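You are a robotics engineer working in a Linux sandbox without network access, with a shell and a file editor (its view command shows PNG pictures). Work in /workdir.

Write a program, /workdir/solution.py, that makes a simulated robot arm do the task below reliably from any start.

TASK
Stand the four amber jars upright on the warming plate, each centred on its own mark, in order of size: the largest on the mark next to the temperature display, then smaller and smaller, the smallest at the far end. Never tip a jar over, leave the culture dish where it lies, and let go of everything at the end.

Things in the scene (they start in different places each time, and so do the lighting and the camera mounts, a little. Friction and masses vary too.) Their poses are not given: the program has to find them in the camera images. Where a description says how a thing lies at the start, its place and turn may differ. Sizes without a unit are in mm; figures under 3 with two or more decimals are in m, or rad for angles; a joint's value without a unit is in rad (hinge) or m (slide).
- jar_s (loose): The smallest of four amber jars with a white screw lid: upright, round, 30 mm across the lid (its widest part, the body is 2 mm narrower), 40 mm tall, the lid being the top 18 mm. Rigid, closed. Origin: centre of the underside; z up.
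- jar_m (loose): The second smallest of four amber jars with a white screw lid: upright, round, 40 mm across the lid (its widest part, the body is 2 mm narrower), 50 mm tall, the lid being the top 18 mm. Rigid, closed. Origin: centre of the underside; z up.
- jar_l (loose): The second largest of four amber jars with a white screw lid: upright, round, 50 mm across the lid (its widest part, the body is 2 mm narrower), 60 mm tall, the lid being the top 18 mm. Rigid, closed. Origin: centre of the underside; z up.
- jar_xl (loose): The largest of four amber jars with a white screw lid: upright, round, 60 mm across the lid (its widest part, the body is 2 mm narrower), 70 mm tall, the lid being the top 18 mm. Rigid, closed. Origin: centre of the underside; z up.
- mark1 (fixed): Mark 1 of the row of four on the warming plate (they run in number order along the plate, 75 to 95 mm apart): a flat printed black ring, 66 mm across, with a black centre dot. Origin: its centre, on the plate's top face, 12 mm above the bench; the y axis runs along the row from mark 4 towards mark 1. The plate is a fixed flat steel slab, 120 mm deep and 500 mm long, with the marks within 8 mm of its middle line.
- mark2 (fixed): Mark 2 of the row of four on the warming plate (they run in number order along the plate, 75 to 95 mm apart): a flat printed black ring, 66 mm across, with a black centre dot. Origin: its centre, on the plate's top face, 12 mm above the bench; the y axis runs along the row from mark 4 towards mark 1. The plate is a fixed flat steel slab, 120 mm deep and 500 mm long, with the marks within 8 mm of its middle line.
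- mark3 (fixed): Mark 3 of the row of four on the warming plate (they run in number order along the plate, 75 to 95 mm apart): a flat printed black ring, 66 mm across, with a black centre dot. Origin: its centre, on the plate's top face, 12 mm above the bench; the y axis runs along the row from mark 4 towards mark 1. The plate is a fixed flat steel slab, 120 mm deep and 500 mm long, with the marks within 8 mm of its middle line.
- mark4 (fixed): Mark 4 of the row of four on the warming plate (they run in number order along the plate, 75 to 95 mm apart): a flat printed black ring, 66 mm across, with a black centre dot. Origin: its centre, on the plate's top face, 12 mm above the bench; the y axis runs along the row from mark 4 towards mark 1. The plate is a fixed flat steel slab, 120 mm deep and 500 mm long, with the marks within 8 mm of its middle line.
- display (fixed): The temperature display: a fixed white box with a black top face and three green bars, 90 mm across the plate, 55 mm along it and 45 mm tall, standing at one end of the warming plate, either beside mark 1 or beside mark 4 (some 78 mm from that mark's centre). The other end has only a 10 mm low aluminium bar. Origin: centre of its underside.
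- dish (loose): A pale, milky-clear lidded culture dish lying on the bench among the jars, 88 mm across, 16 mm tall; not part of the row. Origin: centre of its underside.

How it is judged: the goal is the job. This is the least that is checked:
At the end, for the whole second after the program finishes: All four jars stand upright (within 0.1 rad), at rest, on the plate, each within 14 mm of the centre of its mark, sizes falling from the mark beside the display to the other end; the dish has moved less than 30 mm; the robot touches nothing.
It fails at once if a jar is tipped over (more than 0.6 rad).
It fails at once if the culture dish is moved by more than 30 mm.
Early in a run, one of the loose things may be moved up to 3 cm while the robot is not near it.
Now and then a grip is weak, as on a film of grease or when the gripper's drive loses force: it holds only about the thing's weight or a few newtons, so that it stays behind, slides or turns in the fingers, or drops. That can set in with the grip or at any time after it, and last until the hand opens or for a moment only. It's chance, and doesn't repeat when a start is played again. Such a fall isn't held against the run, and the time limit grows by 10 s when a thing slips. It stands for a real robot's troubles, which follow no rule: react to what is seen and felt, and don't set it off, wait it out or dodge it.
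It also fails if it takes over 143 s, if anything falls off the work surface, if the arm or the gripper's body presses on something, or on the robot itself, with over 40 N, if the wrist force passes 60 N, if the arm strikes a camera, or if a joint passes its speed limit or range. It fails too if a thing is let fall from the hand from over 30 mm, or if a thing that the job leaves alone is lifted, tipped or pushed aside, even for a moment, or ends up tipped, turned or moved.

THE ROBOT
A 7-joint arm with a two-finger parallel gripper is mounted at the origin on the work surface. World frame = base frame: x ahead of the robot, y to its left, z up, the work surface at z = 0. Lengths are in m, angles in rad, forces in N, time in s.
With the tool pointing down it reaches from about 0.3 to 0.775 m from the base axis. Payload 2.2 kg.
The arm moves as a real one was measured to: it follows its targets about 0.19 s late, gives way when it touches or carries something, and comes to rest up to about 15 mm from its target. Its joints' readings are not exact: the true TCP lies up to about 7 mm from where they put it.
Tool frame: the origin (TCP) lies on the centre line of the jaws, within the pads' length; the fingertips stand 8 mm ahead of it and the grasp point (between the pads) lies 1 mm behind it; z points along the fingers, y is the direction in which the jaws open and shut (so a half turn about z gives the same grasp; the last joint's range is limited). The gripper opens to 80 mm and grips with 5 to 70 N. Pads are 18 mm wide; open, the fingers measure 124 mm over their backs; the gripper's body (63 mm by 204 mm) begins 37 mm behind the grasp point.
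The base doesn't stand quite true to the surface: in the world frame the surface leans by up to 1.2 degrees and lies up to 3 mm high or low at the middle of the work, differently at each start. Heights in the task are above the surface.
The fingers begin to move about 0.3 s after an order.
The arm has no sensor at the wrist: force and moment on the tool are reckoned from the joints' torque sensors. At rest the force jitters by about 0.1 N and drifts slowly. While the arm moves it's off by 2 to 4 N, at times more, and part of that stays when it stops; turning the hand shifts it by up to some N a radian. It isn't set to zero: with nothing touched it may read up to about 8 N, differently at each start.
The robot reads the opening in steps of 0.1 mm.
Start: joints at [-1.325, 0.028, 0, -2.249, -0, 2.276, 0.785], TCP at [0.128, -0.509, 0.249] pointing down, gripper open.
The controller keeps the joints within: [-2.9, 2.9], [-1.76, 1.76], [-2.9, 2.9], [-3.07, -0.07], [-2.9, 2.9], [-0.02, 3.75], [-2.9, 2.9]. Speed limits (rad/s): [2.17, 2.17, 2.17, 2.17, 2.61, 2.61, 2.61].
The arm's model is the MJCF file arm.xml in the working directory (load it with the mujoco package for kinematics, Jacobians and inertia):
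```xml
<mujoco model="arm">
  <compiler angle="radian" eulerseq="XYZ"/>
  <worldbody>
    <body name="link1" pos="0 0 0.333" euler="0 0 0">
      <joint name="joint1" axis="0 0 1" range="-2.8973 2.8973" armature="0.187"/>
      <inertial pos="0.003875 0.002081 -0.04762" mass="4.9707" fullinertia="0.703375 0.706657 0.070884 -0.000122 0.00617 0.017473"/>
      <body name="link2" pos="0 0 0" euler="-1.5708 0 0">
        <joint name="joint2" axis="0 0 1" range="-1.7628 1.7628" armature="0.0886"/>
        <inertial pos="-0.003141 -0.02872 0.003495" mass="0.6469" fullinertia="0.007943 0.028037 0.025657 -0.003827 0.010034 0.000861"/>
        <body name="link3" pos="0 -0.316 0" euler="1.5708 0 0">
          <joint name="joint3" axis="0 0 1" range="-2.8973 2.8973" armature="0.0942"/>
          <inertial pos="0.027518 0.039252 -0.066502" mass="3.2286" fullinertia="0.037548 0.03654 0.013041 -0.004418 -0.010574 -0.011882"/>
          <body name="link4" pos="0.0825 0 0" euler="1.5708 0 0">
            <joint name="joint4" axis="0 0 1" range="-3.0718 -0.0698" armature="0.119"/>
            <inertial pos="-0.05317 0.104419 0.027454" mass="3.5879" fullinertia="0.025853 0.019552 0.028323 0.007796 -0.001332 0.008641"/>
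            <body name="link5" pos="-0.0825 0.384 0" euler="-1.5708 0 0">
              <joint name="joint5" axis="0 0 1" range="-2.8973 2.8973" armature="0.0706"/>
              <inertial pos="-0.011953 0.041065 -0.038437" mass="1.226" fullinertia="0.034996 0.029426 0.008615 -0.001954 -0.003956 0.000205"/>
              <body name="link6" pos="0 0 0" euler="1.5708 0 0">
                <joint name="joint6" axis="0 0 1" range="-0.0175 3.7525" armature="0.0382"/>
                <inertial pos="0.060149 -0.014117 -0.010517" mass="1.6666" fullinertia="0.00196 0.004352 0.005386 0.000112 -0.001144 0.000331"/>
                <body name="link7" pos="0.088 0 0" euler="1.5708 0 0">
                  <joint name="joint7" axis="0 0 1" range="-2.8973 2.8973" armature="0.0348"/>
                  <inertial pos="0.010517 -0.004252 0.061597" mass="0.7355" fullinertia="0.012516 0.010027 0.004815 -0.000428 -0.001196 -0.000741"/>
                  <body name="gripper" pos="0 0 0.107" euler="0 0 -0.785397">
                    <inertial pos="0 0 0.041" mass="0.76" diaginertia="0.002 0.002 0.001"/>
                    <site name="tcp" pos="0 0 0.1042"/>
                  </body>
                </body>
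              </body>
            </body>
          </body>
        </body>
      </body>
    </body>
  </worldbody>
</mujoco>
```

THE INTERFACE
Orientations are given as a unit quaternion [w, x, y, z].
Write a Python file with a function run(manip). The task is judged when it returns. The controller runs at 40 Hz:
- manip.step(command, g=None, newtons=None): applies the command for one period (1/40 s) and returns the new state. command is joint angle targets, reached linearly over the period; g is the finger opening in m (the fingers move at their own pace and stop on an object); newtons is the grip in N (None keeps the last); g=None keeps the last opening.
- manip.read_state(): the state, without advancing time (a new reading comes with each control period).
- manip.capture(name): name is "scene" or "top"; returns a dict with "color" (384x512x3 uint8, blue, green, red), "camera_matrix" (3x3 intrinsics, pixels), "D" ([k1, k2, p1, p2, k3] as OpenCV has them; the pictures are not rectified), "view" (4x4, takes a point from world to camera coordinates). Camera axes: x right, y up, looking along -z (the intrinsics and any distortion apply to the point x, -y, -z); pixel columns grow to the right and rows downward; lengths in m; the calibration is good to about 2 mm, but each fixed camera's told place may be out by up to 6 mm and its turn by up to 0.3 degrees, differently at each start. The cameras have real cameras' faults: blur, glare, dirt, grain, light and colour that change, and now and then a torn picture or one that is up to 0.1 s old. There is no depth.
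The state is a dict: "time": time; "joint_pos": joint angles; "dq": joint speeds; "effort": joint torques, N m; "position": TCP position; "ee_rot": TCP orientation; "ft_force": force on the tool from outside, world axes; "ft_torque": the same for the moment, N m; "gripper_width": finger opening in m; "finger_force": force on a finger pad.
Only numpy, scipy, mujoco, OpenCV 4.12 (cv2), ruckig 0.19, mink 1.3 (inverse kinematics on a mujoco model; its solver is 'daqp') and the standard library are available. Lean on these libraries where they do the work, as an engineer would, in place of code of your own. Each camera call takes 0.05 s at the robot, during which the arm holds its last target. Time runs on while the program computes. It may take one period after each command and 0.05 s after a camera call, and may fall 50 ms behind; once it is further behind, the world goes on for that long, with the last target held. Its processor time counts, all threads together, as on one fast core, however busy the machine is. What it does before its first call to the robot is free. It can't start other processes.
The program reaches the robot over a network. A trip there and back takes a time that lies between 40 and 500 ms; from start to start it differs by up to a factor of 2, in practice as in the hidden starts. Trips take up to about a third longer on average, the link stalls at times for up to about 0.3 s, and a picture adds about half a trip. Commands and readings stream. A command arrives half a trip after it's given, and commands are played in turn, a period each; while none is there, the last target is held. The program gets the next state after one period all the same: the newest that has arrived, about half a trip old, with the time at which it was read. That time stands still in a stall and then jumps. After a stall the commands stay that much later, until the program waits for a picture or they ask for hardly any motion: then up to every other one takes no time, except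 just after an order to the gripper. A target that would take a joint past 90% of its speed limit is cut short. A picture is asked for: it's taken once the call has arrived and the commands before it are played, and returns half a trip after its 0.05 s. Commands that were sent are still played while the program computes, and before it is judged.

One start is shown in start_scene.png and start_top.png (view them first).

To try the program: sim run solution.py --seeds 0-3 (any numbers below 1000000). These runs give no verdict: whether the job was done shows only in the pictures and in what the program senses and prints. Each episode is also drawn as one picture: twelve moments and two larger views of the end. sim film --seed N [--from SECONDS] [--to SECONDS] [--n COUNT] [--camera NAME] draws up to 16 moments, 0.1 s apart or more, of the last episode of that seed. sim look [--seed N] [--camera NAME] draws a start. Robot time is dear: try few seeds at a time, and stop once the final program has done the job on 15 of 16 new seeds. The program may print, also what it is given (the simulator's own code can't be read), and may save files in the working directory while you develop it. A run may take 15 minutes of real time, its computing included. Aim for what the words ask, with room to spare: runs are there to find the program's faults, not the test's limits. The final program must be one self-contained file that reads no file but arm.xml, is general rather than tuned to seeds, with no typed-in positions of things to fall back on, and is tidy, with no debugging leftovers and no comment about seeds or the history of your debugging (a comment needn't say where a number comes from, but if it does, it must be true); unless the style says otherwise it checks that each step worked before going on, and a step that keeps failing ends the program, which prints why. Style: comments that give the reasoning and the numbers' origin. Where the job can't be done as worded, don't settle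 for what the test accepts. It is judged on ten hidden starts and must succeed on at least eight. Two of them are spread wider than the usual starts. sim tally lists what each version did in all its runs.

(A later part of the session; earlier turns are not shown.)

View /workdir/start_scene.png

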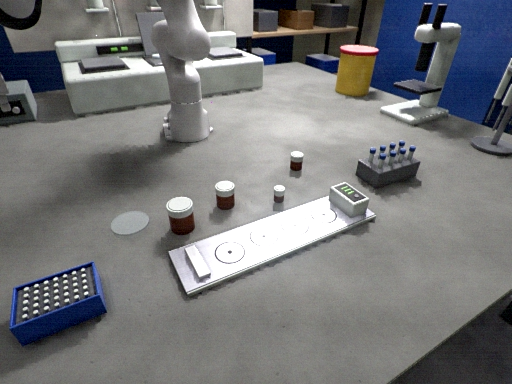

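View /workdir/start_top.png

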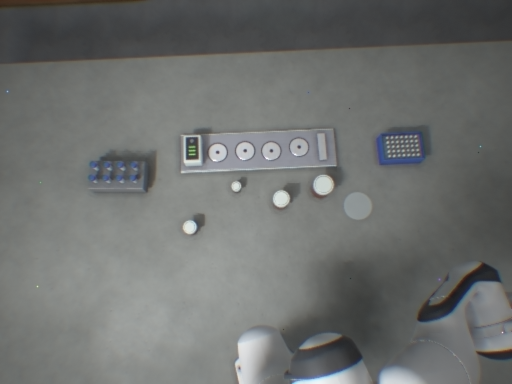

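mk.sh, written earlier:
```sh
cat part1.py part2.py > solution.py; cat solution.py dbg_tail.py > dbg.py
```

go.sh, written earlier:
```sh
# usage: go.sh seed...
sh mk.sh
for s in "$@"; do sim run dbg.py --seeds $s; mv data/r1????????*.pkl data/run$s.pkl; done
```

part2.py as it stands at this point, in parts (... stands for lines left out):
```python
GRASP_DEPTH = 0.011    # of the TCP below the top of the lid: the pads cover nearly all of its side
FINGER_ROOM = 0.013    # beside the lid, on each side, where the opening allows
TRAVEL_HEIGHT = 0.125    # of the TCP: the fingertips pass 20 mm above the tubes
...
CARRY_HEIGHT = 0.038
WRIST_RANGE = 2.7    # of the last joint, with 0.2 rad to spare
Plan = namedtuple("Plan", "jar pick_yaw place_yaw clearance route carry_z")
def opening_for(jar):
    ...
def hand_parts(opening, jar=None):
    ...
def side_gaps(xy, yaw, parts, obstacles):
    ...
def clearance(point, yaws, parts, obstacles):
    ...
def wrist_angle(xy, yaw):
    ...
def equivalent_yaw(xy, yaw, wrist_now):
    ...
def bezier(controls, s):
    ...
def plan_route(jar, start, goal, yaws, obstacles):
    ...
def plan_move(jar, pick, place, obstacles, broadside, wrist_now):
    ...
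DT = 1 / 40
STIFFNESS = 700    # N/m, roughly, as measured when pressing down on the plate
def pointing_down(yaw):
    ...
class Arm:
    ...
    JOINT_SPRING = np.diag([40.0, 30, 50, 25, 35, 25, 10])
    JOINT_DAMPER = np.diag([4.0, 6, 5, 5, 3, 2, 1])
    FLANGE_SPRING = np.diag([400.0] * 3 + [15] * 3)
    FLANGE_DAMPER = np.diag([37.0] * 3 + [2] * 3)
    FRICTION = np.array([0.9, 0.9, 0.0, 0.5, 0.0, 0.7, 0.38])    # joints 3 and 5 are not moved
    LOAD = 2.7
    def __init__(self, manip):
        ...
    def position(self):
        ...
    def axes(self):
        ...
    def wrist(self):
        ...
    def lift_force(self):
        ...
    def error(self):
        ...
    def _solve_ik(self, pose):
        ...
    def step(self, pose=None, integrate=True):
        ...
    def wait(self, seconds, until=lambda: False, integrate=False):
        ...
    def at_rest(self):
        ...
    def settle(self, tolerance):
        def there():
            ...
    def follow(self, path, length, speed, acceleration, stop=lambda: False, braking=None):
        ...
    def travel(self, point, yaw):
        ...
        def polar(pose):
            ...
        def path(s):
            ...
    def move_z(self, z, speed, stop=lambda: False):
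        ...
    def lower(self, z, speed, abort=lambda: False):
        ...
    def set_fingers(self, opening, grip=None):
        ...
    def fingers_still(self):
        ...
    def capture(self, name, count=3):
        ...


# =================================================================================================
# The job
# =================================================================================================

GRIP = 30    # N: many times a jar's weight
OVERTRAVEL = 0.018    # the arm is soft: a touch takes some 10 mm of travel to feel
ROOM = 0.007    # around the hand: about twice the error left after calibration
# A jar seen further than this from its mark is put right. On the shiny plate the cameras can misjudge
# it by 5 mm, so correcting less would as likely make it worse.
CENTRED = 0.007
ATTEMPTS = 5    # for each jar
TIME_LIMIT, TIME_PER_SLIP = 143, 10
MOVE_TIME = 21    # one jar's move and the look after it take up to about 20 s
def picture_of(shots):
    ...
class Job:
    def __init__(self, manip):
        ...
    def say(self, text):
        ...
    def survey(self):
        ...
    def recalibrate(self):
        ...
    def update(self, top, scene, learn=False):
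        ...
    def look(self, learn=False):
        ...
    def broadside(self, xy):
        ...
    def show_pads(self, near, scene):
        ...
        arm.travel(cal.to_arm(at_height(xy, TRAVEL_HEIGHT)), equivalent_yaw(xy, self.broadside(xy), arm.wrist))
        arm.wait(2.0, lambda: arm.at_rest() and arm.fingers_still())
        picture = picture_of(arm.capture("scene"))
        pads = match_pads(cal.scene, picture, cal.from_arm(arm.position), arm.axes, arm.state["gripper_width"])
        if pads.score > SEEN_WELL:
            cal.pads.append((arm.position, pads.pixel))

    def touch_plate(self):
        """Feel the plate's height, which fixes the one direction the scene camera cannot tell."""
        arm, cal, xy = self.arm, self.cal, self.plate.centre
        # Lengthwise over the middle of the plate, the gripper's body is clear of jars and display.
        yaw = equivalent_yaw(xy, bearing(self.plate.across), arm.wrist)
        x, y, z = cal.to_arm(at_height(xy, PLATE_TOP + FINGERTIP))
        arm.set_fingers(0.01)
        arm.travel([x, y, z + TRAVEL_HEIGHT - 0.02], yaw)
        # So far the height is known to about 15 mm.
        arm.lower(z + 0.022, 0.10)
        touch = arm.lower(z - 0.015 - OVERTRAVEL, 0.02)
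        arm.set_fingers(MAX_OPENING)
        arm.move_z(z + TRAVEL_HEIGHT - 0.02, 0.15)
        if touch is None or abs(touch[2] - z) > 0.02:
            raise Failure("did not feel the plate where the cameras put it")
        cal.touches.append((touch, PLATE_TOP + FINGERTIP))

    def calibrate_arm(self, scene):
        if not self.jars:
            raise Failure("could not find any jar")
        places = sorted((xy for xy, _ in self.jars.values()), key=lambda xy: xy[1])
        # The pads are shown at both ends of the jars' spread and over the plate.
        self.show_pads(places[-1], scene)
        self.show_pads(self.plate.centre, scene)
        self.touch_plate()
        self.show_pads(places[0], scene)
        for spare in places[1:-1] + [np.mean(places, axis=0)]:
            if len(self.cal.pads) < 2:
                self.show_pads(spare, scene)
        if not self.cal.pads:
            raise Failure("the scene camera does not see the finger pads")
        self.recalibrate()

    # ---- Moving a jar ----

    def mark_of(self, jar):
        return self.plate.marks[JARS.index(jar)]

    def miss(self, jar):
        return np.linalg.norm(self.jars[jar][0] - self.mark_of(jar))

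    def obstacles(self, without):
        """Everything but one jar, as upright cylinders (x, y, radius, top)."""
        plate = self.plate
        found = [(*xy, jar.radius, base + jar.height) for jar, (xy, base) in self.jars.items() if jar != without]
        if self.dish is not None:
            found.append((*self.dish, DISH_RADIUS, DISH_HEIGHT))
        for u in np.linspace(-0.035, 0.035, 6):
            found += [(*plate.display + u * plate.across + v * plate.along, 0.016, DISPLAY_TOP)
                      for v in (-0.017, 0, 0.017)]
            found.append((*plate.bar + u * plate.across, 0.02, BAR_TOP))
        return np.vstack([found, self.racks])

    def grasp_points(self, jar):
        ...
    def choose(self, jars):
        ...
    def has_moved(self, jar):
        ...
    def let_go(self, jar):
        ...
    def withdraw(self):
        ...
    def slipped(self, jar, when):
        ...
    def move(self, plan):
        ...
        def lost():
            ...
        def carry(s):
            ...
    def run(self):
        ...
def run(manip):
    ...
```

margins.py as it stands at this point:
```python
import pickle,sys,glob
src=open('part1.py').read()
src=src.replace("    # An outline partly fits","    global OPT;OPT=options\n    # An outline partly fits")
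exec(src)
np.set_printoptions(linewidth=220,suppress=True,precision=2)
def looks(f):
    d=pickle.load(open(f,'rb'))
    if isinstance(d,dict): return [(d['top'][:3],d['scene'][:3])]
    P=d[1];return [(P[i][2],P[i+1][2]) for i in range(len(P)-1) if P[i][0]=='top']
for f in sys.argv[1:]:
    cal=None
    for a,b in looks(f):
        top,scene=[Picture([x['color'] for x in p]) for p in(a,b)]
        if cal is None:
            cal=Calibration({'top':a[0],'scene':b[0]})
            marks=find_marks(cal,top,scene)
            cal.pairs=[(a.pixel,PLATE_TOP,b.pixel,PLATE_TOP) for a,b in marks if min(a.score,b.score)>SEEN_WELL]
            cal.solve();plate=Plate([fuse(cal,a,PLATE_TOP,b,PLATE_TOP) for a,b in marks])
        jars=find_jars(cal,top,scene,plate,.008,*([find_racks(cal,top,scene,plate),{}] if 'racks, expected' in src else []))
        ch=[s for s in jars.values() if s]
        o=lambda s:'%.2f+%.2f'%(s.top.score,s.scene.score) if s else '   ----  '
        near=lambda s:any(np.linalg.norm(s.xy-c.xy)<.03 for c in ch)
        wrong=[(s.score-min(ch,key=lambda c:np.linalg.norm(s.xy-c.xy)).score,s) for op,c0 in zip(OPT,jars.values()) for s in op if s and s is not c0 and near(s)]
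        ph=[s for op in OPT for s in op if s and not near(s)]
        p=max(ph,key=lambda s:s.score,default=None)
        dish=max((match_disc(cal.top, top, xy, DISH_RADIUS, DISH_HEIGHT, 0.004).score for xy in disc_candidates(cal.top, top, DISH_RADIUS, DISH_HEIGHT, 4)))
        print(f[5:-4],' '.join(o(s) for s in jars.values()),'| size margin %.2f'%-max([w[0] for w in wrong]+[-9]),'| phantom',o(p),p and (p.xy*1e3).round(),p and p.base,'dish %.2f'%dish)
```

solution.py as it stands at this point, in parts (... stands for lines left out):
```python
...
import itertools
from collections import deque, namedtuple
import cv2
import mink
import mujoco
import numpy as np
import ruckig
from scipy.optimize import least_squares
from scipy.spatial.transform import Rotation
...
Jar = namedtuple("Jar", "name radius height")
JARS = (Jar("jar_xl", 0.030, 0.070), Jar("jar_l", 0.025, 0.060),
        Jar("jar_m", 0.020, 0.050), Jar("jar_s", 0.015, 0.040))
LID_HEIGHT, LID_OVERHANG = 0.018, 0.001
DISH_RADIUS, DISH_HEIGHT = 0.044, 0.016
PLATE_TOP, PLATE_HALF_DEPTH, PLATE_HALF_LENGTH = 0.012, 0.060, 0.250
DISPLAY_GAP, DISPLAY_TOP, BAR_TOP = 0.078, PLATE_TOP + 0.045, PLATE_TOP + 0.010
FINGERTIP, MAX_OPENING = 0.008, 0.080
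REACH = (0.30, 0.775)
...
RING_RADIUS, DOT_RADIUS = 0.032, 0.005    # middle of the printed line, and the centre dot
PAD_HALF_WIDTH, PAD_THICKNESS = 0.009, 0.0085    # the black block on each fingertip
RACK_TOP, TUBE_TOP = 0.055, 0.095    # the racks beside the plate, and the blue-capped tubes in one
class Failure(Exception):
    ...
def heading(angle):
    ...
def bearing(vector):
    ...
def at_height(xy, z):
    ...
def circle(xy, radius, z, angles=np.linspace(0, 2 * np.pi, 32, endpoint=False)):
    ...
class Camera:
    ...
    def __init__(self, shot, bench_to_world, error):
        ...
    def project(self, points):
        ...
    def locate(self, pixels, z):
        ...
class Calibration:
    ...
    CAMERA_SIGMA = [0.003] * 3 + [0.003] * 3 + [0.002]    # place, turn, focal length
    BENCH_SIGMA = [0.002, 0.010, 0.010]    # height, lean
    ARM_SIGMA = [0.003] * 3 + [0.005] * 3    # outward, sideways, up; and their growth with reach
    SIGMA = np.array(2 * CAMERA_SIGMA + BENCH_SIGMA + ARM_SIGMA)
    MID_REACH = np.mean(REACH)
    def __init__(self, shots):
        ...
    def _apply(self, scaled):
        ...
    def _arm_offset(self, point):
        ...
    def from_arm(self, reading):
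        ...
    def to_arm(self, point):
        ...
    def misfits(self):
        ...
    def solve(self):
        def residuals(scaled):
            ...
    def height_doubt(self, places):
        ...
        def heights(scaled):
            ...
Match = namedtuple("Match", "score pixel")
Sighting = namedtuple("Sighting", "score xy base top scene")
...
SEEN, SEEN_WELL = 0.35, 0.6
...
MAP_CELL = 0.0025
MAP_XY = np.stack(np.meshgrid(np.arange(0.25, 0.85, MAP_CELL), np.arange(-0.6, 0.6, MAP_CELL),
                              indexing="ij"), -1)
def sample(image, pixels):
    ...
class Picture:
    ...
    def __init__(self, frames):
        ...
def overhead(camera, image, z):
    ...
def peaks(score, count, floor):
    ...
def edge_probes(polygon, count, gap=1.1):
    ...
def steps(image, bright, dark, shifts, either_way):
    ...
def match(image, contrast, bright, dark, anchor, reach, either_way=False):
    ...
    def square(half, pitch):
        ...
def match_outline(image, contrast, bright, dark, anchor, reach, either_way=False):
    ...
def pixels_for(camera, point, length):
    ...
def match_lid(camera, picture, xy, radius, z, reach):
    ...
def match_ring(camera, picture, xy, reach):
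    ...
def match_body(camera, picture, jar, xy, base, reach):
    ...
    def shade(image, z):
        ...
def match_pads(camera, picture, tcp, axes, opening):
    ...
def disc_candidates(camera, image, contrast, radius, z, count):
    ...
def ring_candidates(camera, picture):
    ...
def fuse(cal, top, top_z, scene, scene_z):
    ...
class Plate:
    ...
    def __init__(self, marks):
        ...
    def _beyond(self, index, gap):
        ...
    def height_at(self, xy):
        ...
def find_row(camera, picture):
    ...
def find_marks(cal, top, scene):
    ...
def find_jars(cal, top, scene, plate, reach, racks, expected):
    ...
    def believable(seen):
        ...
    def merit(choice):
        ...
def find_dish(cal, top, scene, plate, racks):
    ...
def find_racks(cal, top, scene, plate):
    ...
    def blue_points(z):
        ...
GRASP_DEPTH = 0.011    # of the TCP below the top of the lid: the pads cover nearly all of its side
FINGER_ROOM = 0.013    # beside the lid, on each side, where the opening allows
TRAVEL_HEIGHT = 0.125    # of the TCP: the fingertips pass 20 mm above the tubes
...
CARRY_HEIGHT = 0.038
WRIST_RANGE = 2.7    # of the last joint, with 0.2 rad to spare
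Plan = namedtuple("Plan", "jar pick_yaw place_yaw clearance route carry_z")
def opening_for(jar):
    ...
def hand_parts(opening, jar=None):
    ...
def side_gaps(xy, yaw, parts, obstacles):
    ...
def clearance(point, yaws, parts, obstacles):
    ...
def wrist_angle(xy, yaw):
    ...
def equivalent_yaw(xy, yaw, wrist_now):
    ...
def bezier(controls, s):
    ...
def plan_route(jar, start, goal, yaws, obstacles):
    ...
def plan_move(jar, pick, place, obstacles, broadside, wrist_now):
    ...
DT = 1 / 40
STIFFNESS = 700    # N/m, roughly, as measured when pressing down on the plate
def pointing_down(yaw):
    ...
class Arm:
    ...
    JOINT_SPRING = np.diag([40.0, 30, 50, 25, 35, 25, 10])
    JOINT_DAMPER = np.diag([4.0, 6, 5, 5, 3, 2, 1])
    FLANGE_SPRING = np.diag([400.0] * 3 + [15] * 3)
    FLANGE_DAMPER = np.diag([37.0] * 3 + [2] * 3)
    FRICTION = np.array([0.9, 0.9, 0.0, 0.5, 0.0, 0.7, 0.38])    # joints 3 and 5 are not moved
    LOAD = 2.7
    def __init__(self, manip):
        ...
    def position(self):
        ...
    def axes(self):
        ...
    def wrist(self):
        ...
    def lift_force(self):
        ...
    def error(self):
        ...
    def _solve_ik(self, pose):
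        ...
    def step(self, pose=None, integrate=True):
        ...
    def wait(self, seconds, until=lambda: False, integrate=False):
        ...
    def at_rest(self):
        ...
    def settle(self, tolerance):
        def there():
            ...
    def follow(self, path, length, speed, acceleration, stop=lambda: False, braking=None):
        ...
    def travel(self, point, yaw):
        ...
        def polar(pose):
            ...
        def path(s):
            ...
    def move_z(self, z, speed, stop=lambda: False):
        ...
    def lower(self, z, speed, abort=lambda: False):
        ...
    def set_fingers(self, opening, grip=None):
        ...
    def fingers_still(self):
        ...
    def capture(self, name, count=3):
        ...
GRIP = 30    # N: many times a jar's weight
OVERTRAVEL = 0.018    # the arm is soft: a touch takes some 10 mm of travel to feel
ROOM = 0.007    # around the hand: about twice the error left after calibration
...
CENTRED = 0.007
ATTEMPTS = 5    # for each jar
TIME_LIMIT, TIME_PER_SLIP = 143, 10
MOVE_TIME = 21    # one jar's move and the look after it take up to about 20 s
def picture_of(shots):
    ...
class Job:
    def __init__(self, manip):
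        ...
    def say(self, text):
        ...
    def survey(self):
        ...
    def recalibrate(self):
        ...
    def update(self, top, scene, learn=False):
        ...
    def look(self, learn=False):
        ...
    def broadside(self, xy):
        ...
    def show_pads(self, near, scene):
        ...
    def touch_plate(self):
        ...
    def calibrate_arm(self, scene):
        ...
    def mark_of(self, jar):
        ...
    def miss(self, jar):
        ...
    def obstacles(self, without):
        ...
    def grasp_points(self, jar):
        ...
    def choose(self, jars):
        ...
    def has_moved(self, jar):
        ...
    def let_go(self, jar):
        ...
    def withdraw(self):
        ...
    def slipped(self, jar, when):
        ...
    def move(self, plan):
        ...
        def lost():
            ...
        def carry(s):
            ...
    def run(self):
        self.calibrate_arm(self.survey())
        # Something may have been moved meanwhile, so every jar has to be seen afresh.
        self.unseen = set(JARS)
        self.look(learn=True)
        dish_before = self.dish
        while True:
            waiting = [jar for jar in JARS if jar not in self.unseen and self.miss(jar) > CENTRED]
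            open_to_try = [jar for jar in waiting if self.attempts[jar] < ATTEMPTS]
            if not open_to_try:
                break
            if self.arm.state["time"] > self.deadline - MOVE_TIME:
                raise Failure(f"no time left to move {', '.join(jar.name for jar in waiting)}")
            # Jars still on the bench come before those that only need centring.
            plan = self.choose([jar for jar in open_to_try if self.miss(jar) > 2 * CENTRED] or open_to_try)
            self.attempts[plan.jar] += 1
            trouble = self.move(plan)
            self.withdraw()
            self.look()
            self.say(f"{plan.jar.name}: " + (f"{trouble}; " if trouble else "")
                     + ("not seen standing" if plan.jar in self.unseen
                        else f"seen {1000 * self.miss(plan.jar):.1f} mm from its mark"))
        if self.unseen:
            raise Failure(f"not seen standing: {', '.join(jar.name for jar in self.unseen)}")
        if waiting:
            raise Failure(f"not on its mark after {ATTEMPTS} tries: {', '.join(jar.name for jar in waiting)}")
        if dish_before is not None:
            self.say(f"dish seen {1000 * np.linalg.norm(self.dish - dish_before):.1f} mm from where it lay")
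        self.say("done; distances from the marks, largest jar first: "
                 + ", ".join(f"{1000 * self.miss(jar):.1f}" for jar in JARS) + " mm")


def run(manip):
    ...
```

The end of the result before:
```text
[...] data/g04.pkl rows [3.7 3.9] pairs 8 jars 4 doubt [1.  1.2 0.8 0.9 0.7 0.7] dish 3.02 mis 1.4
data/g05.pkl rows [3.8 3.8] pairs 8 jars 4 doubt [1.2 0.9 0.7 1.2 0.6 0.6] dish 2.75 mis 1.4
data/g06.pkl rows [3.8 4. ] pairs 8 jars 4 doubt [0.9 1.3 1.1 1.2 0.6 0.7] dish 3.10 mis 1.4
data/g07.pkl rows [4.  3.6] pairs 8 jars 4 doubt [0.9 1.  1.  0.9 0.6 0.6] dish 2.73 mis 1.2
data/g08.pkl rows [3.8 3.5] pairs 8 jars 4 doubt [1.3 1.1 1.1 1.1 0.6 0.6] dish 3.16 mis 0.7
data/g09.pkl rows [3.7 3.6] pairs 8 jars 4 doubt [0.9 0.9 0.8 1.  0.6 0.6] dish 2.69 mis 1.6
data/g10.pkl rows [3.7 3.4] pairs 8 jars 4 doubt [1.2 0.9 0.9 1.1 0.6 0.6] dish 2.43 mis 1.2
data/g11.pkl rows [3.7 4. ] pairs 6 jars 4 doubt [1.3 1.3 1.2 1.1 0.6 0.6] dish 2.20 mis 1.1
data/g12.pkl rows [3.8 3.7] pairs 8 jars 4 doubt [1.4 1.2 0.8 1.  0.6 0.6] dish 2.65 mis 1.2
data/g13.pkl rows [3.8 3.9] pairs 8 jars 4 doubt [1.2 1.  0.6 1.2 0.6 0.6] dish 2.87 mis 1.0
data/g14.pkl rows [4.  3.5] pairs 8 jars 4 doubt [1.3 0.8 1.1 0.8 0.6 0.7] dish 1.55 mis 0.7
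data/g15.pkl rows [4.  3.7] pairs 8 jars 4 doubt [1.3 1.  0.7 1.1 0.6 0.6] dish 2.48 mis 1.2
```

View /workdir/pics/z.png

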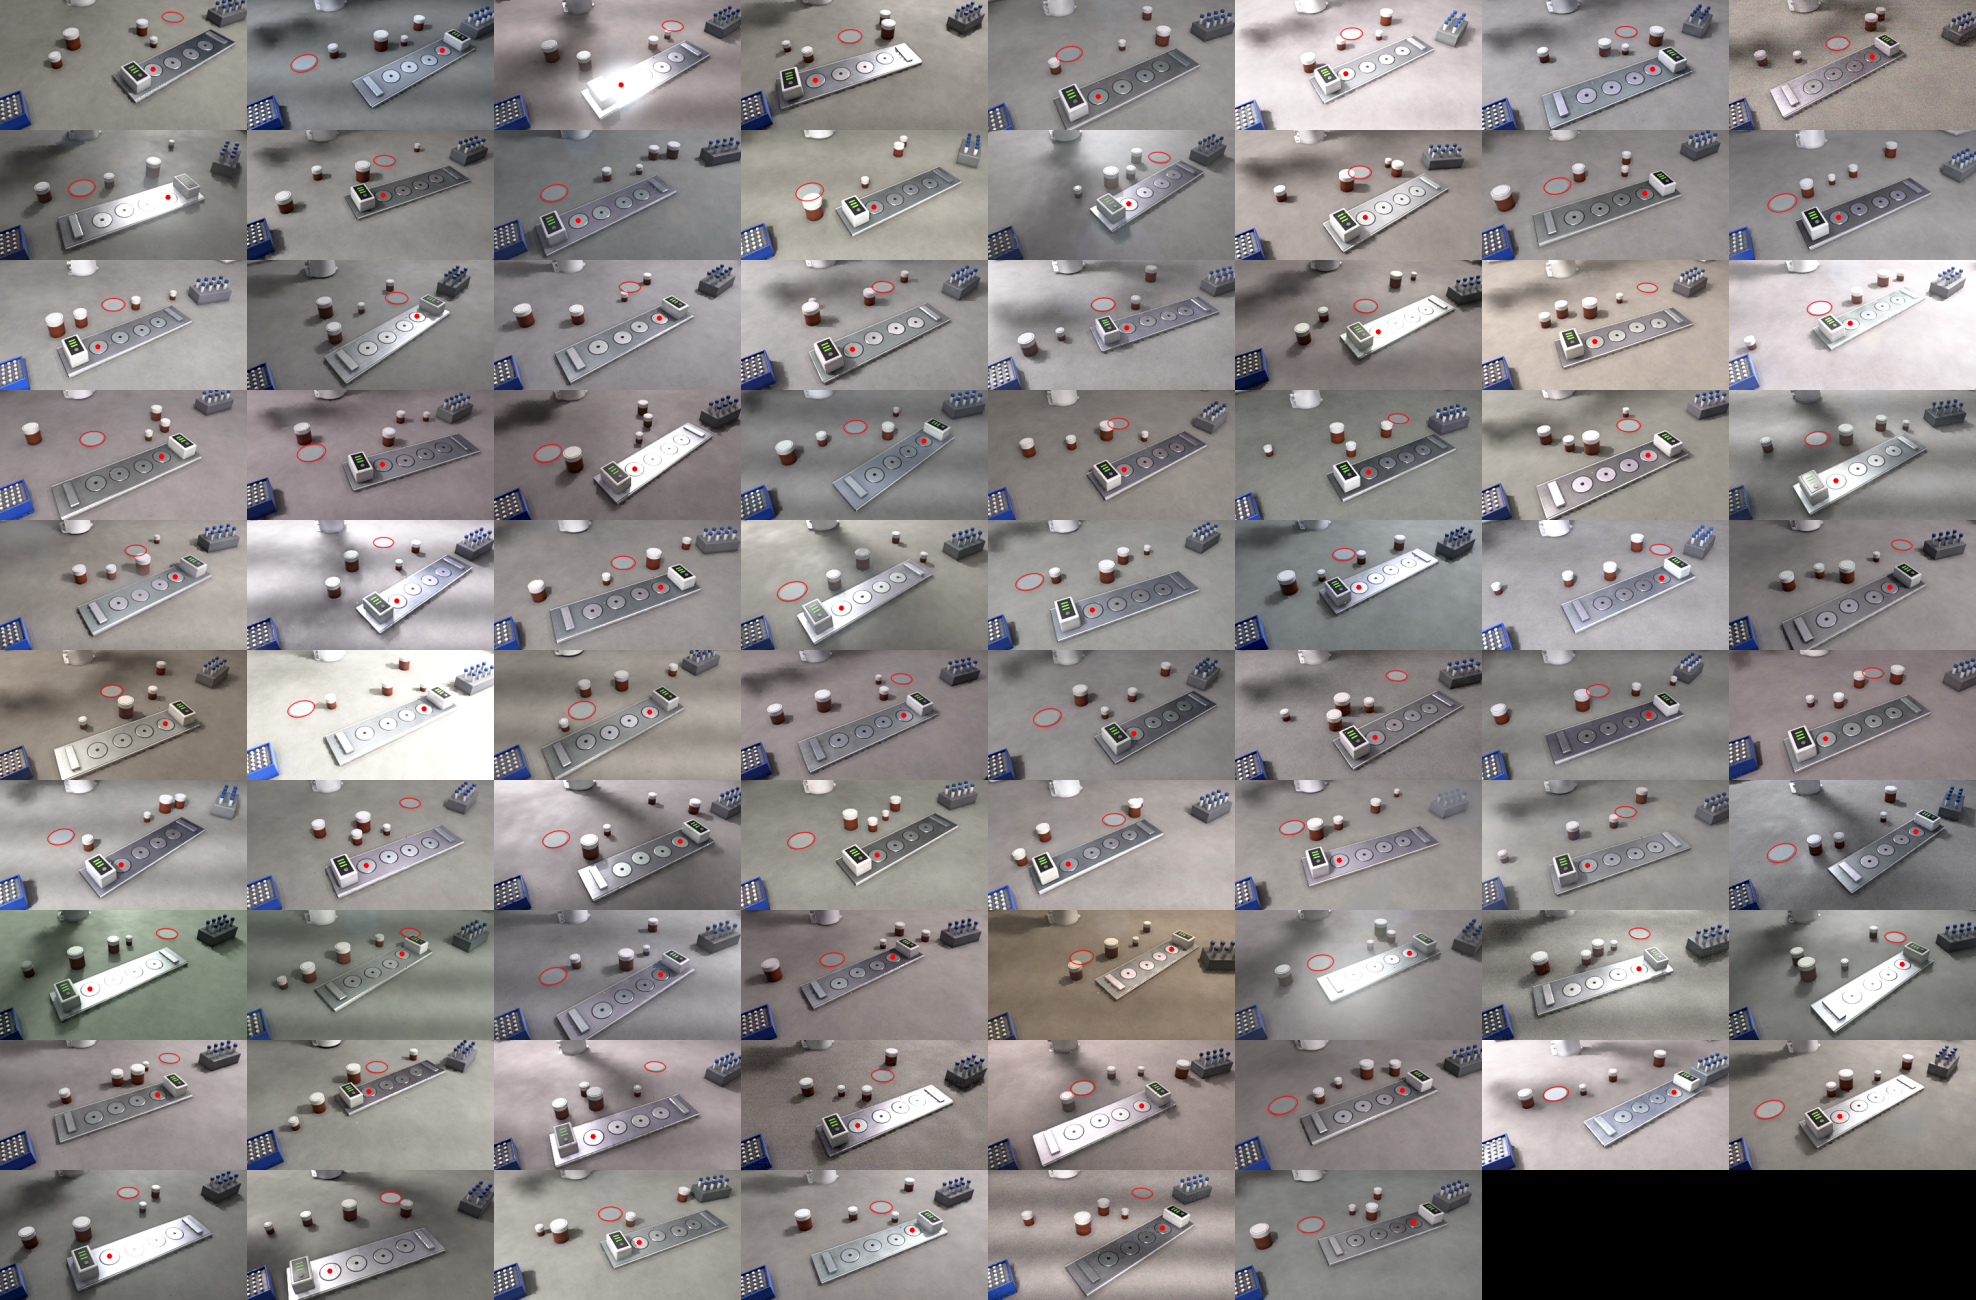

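```bash
cd /workdir; python - <<'E'
s=open('part2.py').read()
a=s.index('    def touch_plate(self):'); b=s.index('    def calibrate_arm')
s=s[:a]+'''    def touch(self, xy, yaw):
        """Feel the height of the plate or bench here: the one direction the scene camera cannot tell."""
        arm, cal = self.arm, self.cal
        height = self.plate.height_at(xy) + FINGERTIP
        x, y, z = cal.to_arm(at_height(xy, height))
        above = z - height + TRAVEL_HEIGHT
        arm.set_fingers(TOUCH_OPENING)
        arm.travel([x, y, above], equivalent_yaw(xy, yaw, arm.wrist))
        # So far the height is known to about 15 mm.
        arm.lower(z + 0.022, 0.10)
        reading = arm.lower(z - 0.015 - OVERTRAVEL, 0.02)
        arm.set_fingers(MAX_OPENING)
        arm.move_z(above, 0.15)
        if reading is None or abs(reading[2] - z) > 0.02:
            raise Failure("did not feel the surface where the cameras put it")
        cal.touches.append((reading, height))

    def free_spot(self, near):
        """The nearest (xy, yaw) at which the fingertips can safely touch the bench, or None."""
        spots = near + 0.03 * np.array(list(itertools.product(range(-6, 7), repeat=2)))
        yaws = np.radians(np.arange(0, 180, 30))
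        obstacles, parts = self.obstacles(), hand_parts(TOUCH_OPENING)
        for xy in sorted(spots, key=lambda spot: np.linalg.norm(spot - near)):
            if (abs(np.linalg.norm(xy) - self.cal.MID_REACH) < 0.2
                    and abs((xy - self.plate.centre) @ self.plate.across) > PLATE_HALF_DEPTH + 0.05):
                room = clearance(at_height(xy, FINGERTIP), yaws, parts, obstacles)
                # Enough even if something has been moved 30 mm since it was seen.
                if room.max() > 0.05:
                    return xy, yaws[room.argmax()]
        return None

'''+s[b:]
s=s.replace('''        self.touch_plate()
''','''        # Lengthwise over the middle of the plate, the gripper's body is clear of jars and display.
        self.touch(self.plate.centre, bearing(self.plate.across))
''')
s=s.replace('''see the finger pads")
        self.recalibrate()
''','''see the finger pads")
        self.recalibrate()

        # The bench's lean comes from what both cameras see. If glare blinds one, it has to be felt.
        for _ in range(2):
            doubt = self.cal.height_doubt(places)
            spot = self.free_spot(places[doubt.argmax()]) if doubt.max() > 0.0017 else None
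            if spot is None or self.dish is None or len(self.jars) < len(JARS):
                break
            self.touch(*spot)
            self.recalibrate()
''')
s=s.replace('''    def obstacles(self, without):
        """Everything but one jar, as''','''    def obstacles(self, without=None):
        """Everything (but one jar), as''')
s=s.replace("OVERTRAVEL = ","TOUCH_OPENING = 0.01    # fingertips close together, so that they touch at one height\nOVERTRAVEL = ")
open('part2.py','w').write(s)
E
sed -i 's/match_disc(cal.top, top, xy, DISH_RADIUS, DISH_HEIGHT, 0.004).score for xy in disc_candidates(cal.top, top, DISH_RADIUS, DISH_HEIGHT, 4)/0 for _ in [0]/' margins.py
sh go.sh 3005 3007 4059 | grep -v -e printed -e '^1 run'; python margins.py data/run*.pkl | cut -d'|' -f1 | grep -e ----
```

```text
seed 3005: ran (89.88 s, 2.28 s of it while the program computed)
  peaks (forces smoothed over 0.04 s; joint_speed as a share of its limit): {'wrist_N': 9.62, 'joint_speed': 0.6}
              touch 38.7 above limit, err [-0.8 -0.  -1.1] w 9.9
      15.2 s  cal pads 3 misfit [ 0.4  0.1  0.2 -0.6 -0.4  0.1 -0. ] arm [-3.7 -1.7 -4.5  0.7 -0.7 -1.7] maxprior 1.5
      17.5 s    plan jar_xl at [ 406.7 -189.5] yaw -0.52->-1.44 clear 15 foot 38 dish [437.5 285. ]
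              touch 18.1 above limit, err [-1.6  0.3 -1.1] w 59.5
      35.8 s  jar_xl: seen 3.4 mm from its mark
      35.8 s    plan jar_l at [457.5  95.6] yaw -0.92->-0.92 clear 17 foot 38 dish [437.5 285. ]
              touch 18.1 above limit, err [-1.7 -0.  -1. ] w 49.4
      52.4 s  jar_l: seen 1.8 mm from its mark
      52.4 s    plan jar_m at [ 470.4 -274.8] yaw -0.52->-1.18 clear 27 foot 38 dish [435.  282.5]
              touch 18.3 above limit, err [-1.  -0.8 -1.4] w 39.5
      70.8 s  jar_m: seen 1.7 mm from its mark
      70.8 s    plan jar_s at [557.9  83. ] yaw -0.52->-1.05 clear 25 foot 38 dish [435.  282.5]
              touch 18.6 above limit, err [-0.8 -1.1 -1.2] w 29.4
      88.2 s  jar_s: seen 0.9 mm from its mark
      88.2 s  dish seen 3.5 mm from where it lay
      88.2 s  done; distances from the marks, largest jar first: 4.1, 1.5, 2.1, 0.9 mm
    {'jar_xl': array([3.8, 1.6]), 'jar_l': array([1.3, 0.8]), 'jar_m': array([ 1.1, -1.8]), 'jar_s': array([ 0.9, -0.2])}
seed 3005 drawn, picture: /workdir/pics/film_116_3005.png
seed 3007: ran (103.46 s, 2.59 s of it while the program computed)
  peaks (forces smoothed over 0.04 s; joint_speed as a share of its limit): {'wrist_N': 10.34, 'joint_speed': 0.59}
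              touch 37.2 above limit, err [-0.6  0.1 -1.1] w 9.9
              touch 35.8 above limit, err [-0.1 -0.2 -1.2] w 9.9
              touch 29.1 above limit, err [-0.2 -0.1 -1.1] w 9.9
      28.1 s  cal pads 3 misfit [-0.1 -0.1 -0.1  0.7  0.3  0.3 -0.3] arm [-2.5  1.3 -2.4  1.1 -0.5 -2.5] maxprior 1.3
      31.5 s    plan jar_xl at [485.5  50.7] yaw -1.18->-1.44 clear 15 foot 38 dish [ 440.  -272.5]
              touch 18.1 above limit, err [-1.6 -1.1 -1.1] w 59.5
      49.1 s  jar_xl: seen 4.0 mm from its mark
      49.1 s    plan jar_l at [466.  259.5] yaw -1.18->-1.44 clear 23 foot 38 dish [ 440.  -272.5]
              touch 18.0 above limit, err [-1.7 -0.6 -1.1] w 49.4
      67.7 s  jar_l: seen 2.8 mm from its mark
      67.7 s    plan jar_m at [ 444.8 -155.5] yaw -0.79->-1.31 clear 26 foot 38 dish [ 440.  -272.5]
              touch 17.8 above limit, err [-1.9 -1.  -1.1] w 39.5
      84.6 s  jar_m: seen 1.7 mm from its mark
      84.6 s    plan jar_s at [533.1 124.2] yaw -0.79->-1.31 clear 28 foot 38 dish [ 440.  -272.5]
              touch 18.5 above limit, err [-1.2  0.1 -1.2] w 29.4
     101.6 s  jar_s: seen 3.2 mm from its mark
     101.6 s  dish seen 0.0 mm from where it lay
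     101.6 s  done; distances from the marks, largest jar first: 3.8, 2.6, 2.0, 3.2 mm
    {'jar_xl': array([ 3.7, -0.9]), 'jar_l': array([0.9, 2.4]), 'jar_m': array([ 2. , -0.1]), 'jar_s': array([-0.4,  3.2])}
seed 3007 drawn, picture: /workdir/pics/film_117_3007.png
seed 4059: ran (104.32 s, 2.07 s of it while the program computed)
  peaks (forces smoothed over 0.04 s; joint_speed as a share of its limit): {'wrist_N': 11.3, 'joint_speed': 0.49}
              touch 34.4 above limit, err [-0.5 -0.3 -1.1] w 9.9
              touch 31.8 above limit, err [-0.2 -0.2 -1.2] w 9.9
              touch 35.6 above limit, err [ 0.1  0.3 -1.2] w 9.9
      31.0 s  cal pads 3 misfit [-0.3  0.1 -0.1  0.2  0.3 -0.2  0.2] arm [-2.6  2.5 -0.9  0.5  0.5 -0.7] maxprior 1.9
      33.3 s    plan jar_l at [ 473.8 -291.3] yaw -0.00->-0.00 clear 41 foot 38 dish [ 452.5 -152.5]
              touch 18.9 above limit, err [ 0.1 -0.6 -1. ] w 49.5
      51.9 s  jar_l: seen 1.9 mm from its mark
      51.9 s    plan jar_m at [461.6 184.7] yaw -0.00->-1.44 clear 25 foot 38 dish [ 455. -155.]
              touch 18.5 above limit, err [-1.  -0.3 -1.2] w 39.5
      70.3 s  jar_m: seen 2.3 mm from its mark
      70.3 s    plan jar_xl at [374.5 155.2] yaw -1.05->-1.44 clear 15 foot 38 dish [ 452.5 -157.5]
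              touch 18.0 above limit, err [-1.4 -0.6 -1.1] w 59.5
      86.9 s  jar_xl: seen 1.8 mm from its mark
      86.9 s    plan jar_s at [463.4  70.6] yaw -0.52->-1.05 clear 25 foot 38 dish [ 452.5 -152.5]
              touch 18.2 above limit, err [-1.4  0.1 -1.1] w 29.4
     102.5 s  jar_s: seen 2.7 mm from its mark
     102.5 s  dish seen 0.0 mm from where it lay
     102.5 s  done; distances from the marks, largest jar first: 2.1, 1.5, 2.3, 2.7 mm
    {'jar_xl': array([-0.1,  2.1]), 'jar_l': array([-1.2, -0.9]), 'jar_m': array([-1.7,  1.5]), 'jar_s': array([-1.5,  2.2])}
seed 4059 drawn, picture: /workdir/pics/film_118_4059.png
```

```bash
cd /workdir; python - <<'E'
s=open('part2.py').read()
s=s.replace('''            self.say(f"dish seen {1000 * np.linalg.norm(self.dish - dish_before):.1f} mm from where it lay")''','''            shift = 1000 * np.linalg.norm(self.dish - dish_before)
            self.say(f"dish seen {shift:.0f} mm from where it lay (on a {1000 * MAP_CELL:.1f} mm grid)")''')
open('part2.py','w').write(s)
E
sh mk.sh; md5sum solution.py; for r in 5000-5003 5004-5007; do sim run solution.py --seeds $r | grep -v -e printed -e ': seen' -e drawn; done
```

```text
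fe4e27f4b7de13dad0b7b41ee0d9d4d2  solution.py
seed 5000: ran (91.0 s, 2.1 s of it while the program computed)
  peaks (forces smoothed over 0.04 s; joint_speed as a share of its limit): {'wrist_N': 9.82, 'joint_speed': 0.45}
      89.4 s  dish seen 0 mm from where it lay (on a 2.5 mm grid)
      89.4 s  done; distances from the marks, largest jar first: 3.0, 2.7, 3.3, 4.4 mm
seed 5001: ran (91.31 s, 2.11 s of it while the program computed)
  peaks (forces smoothed over 0.04 s; joint_speed as a share of its limit): {'wrist_N': 7.61, 'joint_speed': 0.49}
      89.7 s  dish seen 0 mm from where it lay (on a 2.5 mm grid)
      89.7 s  done; distances from the marks, largest jar first: 1.7, 2.3, 2.0, 1.7 mm
seed 5002: ran (90.52 s, 1.94 s of it while the program computed)
  peaks (forces smoothed over 0.04 s; joint_speed as a share of its limit): {'wrist_N': 9.24, 'joint_speed': 0.46}
      88.9 s  dish seen 0 mm from where it lay (on a 2.5 mm grid)
      88.9 s  done; distances from the marks, largest jar first: 0.5, 1.3, 1.3, 2.3 mm
seed 5003: ran (101.33 s, 2.41 s of it while the program computed)
  peaks (forces smoothed over 0.04 s; joint_speed as a share of its limit): {'wrist_N': 8.94, 'joint_speed': 0.46}
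      63.8 s  jar_m: it slipped out of the fingers on lifting; seen 414.0 mm from its mark
      99.8 s  dish seen 0 mm from where it lay (on a 2.5 mm grid)
      99.8 s  done; distances from the marks, largest jar first: 0.2, 2.3, 1.9, 1.9 mm
4 run
seed 5004: ran (96.98 s, 2.6 s of it while the program computed)
  peaks (forces smoothed over 0.04 s; joint_speed as a share of its limit): {'wrist_N': 8.48, 'joint_speed': 0.59}
      45.4 s  jar_m: it slipped out of the fingers on lifting; seen 135.1 mm from its mark
      95.3 s  dish seen 0 mm from where it lay (on a 2.5 mm grid)
      95.3 s  done; distances from the marks, largest jar first: 3.0, 1.9, 0.8, 2.1 mm
seed 5005: ran (98.69 s, 2.46 s of it while the program computed)
  peaks (forces smoothed over 0.04 s; joint_speed as a share of its limit): {'wrist_N': 9.62, 'joint_speed': 0.47}
      64.1 s  jar_m: poor grip (39.7 mm, 9 N); seen 171.2 mm from its mark
      97.0 s  dish seen 0 mm from where it lay (on a 2.5 mm grid)
      97.0 s  done; distances from the marks, largest jar first: 1.7, 1.2, 1.6, 1.2 mm
seed 5006: ran (89.62 s, 2.14 s of it while the program computed)
  peaks (forces smoothed over 0.04 s; joint_speed as a share of its limit): {'wrist_N': 8.07, 'joint_speed': 0.51}
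      88.0 s  dish seen 4 mm from where it lay (on a 2.5 mm grid)
      88.0 s  done; distances from the marks, largest jar first: 2.6, 3.0, 2.2, 2.9 mm
seed 5007: ran (93.92 s, 2.27 s of it while the program computed)
  peaks (forces smoothed over 0.04 s; joint_speed as a share of its limit): {'wrist_N': 10.51, 'joint_speed': 0.64}
      92.3 s  dish seen 0 mm from where it lay (on a 2.5 mm grid)
      92.3 s  done; distances from the marks, largest jar first: 1.4, 2.6, 1.3, 1.9 mm
4 run
```

```bash
cd /workdir; for r in 5008-5011 5012-5015; do sim run solution.py --seeds $r | grep -v -e printed -e ': seen' -e drawn; done; python - <<'E'
import cv2,glob,numpy as np
ims=[]
for s in range(5000,5016):
    im=cv2.imread(glob.glob(f'/workdir/pics/film_*_{s}.png')[0])
    ims.append(cv2.resize(im[830:1070,690:1140],None,fx=1.1,fy=1.1,interpolation=cv2.INTER_CUBIC));cv2.putText(ims[-1],str(s),(5,20),0,.6,(0,255,255),1)
cv2.imwrite('/workdir/pics/z.png',np.vstack([np.hstack(ims[i:i+4]) for i in range(0,16,4)]))
E
sim tally solution.py | tail -20
```

View /workdir/pics/z.png

```text
seed 5008: ran (92.05 s, 2.37 s of it while the program computed)
  peaks (forces smoothed over 0.04 s; joint_speed as a share of its limit): {'wrist_N': 8.16, 'joint_speed': 0.51}
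      90.4 s  dish seen 3 mm from where it lay (on a 2.5 mm grid)
      90.4 s  done; distances from the marks, largest jar first: 5.1, 2.3, 2.6, 1.8 mm
seed 5009: ran (86.06 s, 2.24 s of it while the program computed)
  peaks (forces smoothed over 0.04 s; joint_speed as a share of its limit): {'wrist_N': 8.71, 'joint_speed': 0.48}
      84.4 s  dish seen 2 mm from where it lay (on a 2.5 mm grid)
      84.4 s  done; distances from the marks, largest jar first: 2.2, 1.3, 1.5, 2.2 mm
seed 5010: ran (85.07 s, 2.02 s of it while the program computed)
  peaks (forces smoothed over 0.04 s; joint_speed as a share of its limit): {'wrist_N': 9.11, 'joint_speed': 0.52}
      83.4 s  dish seen 9 mm from where it lay (on a 2.5 mm grid)
      83.4 s  done; distances from the marks, largest jar first: 0.7, 3.0, 2.1, 1.5 mm
seed 5011: ran (91.31 s, 2.23 s of it while the program computed)
  peaks (forces smoothed over 0.04 s; joint_speed as a share of its limit): {'wrist_N': 8.42, 'joint_speed': 0.47}
      89.7 s  dish seen 3 mm from where it lay (on a 2.5 mm grid)
      89.7 s  done; distances from the marks, largest jar first: 2.7, 2.5, 0.6, 3.1 mm
4 run
seed 5012: ran (96.83 s, 2.45 s of it while the program computed)
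  peaks (forces smoothed over 0.04 s; joint_speed as a share of its limit): {'wrist_N': 9.13, 'joint_speed': 0.45}
      27.3 s  jar_xl: it slipped out of the fingers on lifting; seen 186.9 mm from its mark
      95.2 s  dish seen 0 mm from where it lay (on a 2.5 mm grid)
      95.2 s  done; distances from the marks, largest jar first: 1.7, 1.2, 1.6, 2.1 mm
seed 5013: ran (86.43 s, 2.1 s of it while the program computed)
  peaks (forces smoothed over 0.04 s; joint_speed as a share of its limit): {'wrist_N': 6.36, 'joint_speed': 0.46}
      84.8 s  dish seen 0 mm from where it lay (on a 2.5 mm grid)
      84.8 s  done; distances from the marks, largest jar first: 2.0, 1.3, 1.4, 3.1 mm
seed 5014: ran (101.02 s, 2.6 s of it while the program computed)
  peaks (forces smoothed over 0.04 s; joint_speed as a share of its limit): {'wrist_N': 7.99, 'joint_speed': 0.46}
      30.2 s  jar_xl: it slipped out of the fingers on lifting; seen 502.6 mm from its mark
      99.4 s  dish seen 0 mm from where it lay (on a 2.5 mm grid)
      99.4 s  done; distances from the marks, largest jar first: 1.5, 1.3, 0.9, 0.8 mm
seed 5015: ran (87.34 s, 2.21 s of it while the program computed)
  peaks (forces smoothed over 0.04 s; joint_speed as a share of its limit): {'wrist_N': 8.3, 'joint_speed': 0.52}
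      85.7 s  dish seen 0 mm from where it lay (on a 2.5 mm grid)
      85.7 s  done; distances from the marks, largest jar first: 1.2, 1.0, 0.3, 1.4 mm
4 run
versions 1-4: 18 runs
version 5, dbg.py: 1 runs, on seeds 0; peak wrist force 7 N, highest fall 0 mm, largest shift of a thing to be left alone 0 mm
version 6, dbg.py: 4 runs, on seeds 3,6,11-12; peak wrist force 12 N, highest fall 0 mm, largest shift of a thing to be left alone 0 mm
version 7, dbg.py: 5 runs, on seeds 6,100-103; peak wrist force 11 N, highest fall 0 mm, largest shift of a thing to be left alone 0 mm
version 8, dbg.py: 5 runs, on seeds 100,104-107; peak wrist force 12 N, highest fall 0 mm, largest shift of a thing to be left alone 0 mm
version 9, drop.py: 1 runs, on seeds 1; peak wrist force 7 N, highest fall 14 mm, largest shift of a thing to be left alone 0 mm
version 10, solution.py: 8 runs, on seeds 2000-2007; peak wrist force 11 N, highest fall 0 mm, largest shift of a thing to be left alone 0 mm
version 11, dbg.py: 3 runs, on seeds 2000-2001,2004; peak wrist force 9 N, highest fall 0 mm, largest shift of a thing to be left alone 0 mm
version 12, solution.py: 8 runs, on seeds 3000-3007; peak wrist force 10 N, highest fall 0 mm, largest shift of a thing to be left alone 0 mm
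version 13, grab.py: 61 runs, on seeds 3005,4000-4059; peak wrist force 0 N, highest fall 0 mm, largest shift of a thing to be left alone 0 mm
version 14, dbg.py: 1 runs, on seeds 3007; peak wrist force 9 N, highest fall 0 mm, largest shift of a thing to be left alone 0 mm
version 15, dbg.py: 3 runs, on seeds 3005,3007,4059; peak wrist force 11 N, highest fall 0 mm, largest shift of a thing to be left alone 0 mm
version 16, solution.py as it stands: 16 runs, on seeds 5000-5015; peak wrist force 10 N, highest fall 0 mm, largest shift of a thing to be left alone 0 mm
```

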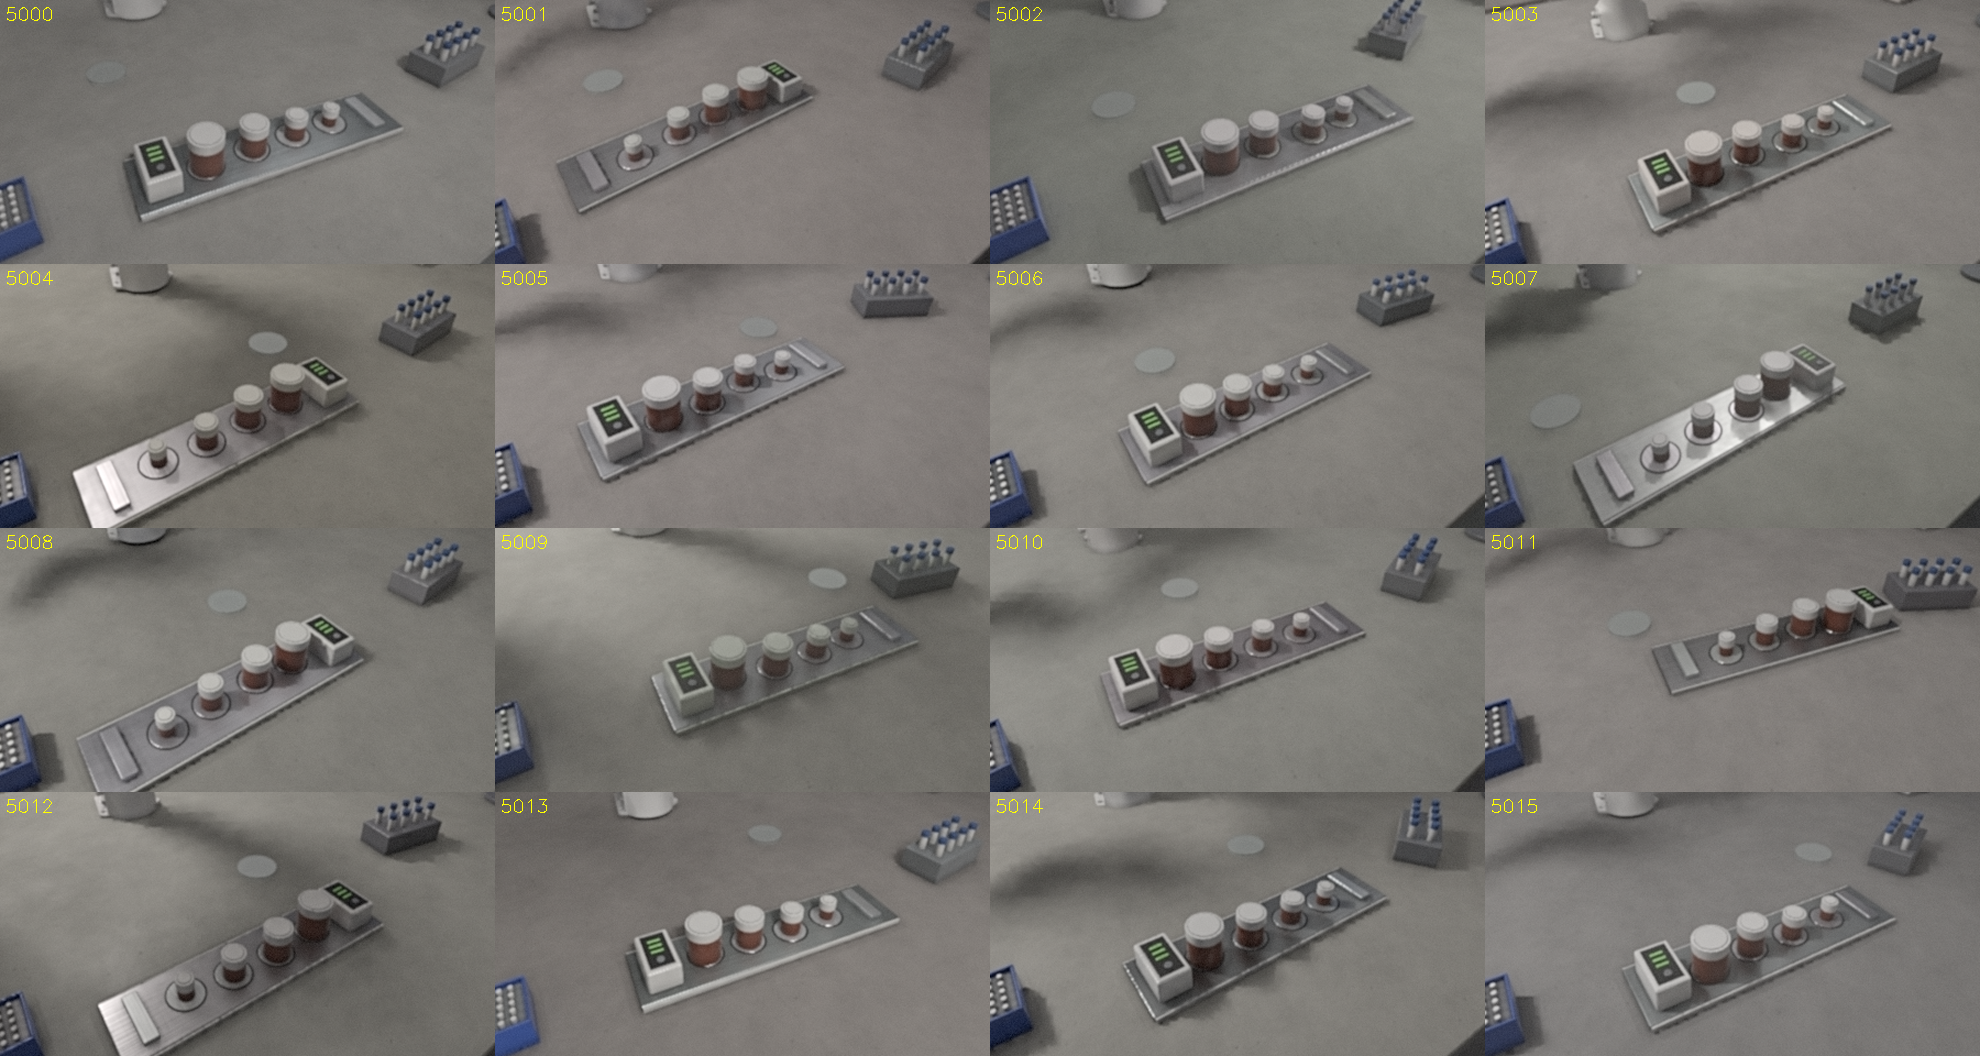

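```bash
cd /workdir; mkdir -p dev; for f in *.py *.sh m.txt data st; do [ "$f" != solution.py ] && mv "$f" dev/; done; md5sum solution.py; grep -n -i -E "seed|debug|pickle|open\(" solution.py; ls
```

```text
fe4e27f4b7de13dad0b7b41ee0d9d4d2  solution.py
arm.xml
dev
pics
solution.py
start_scene.png
start_top.png
```

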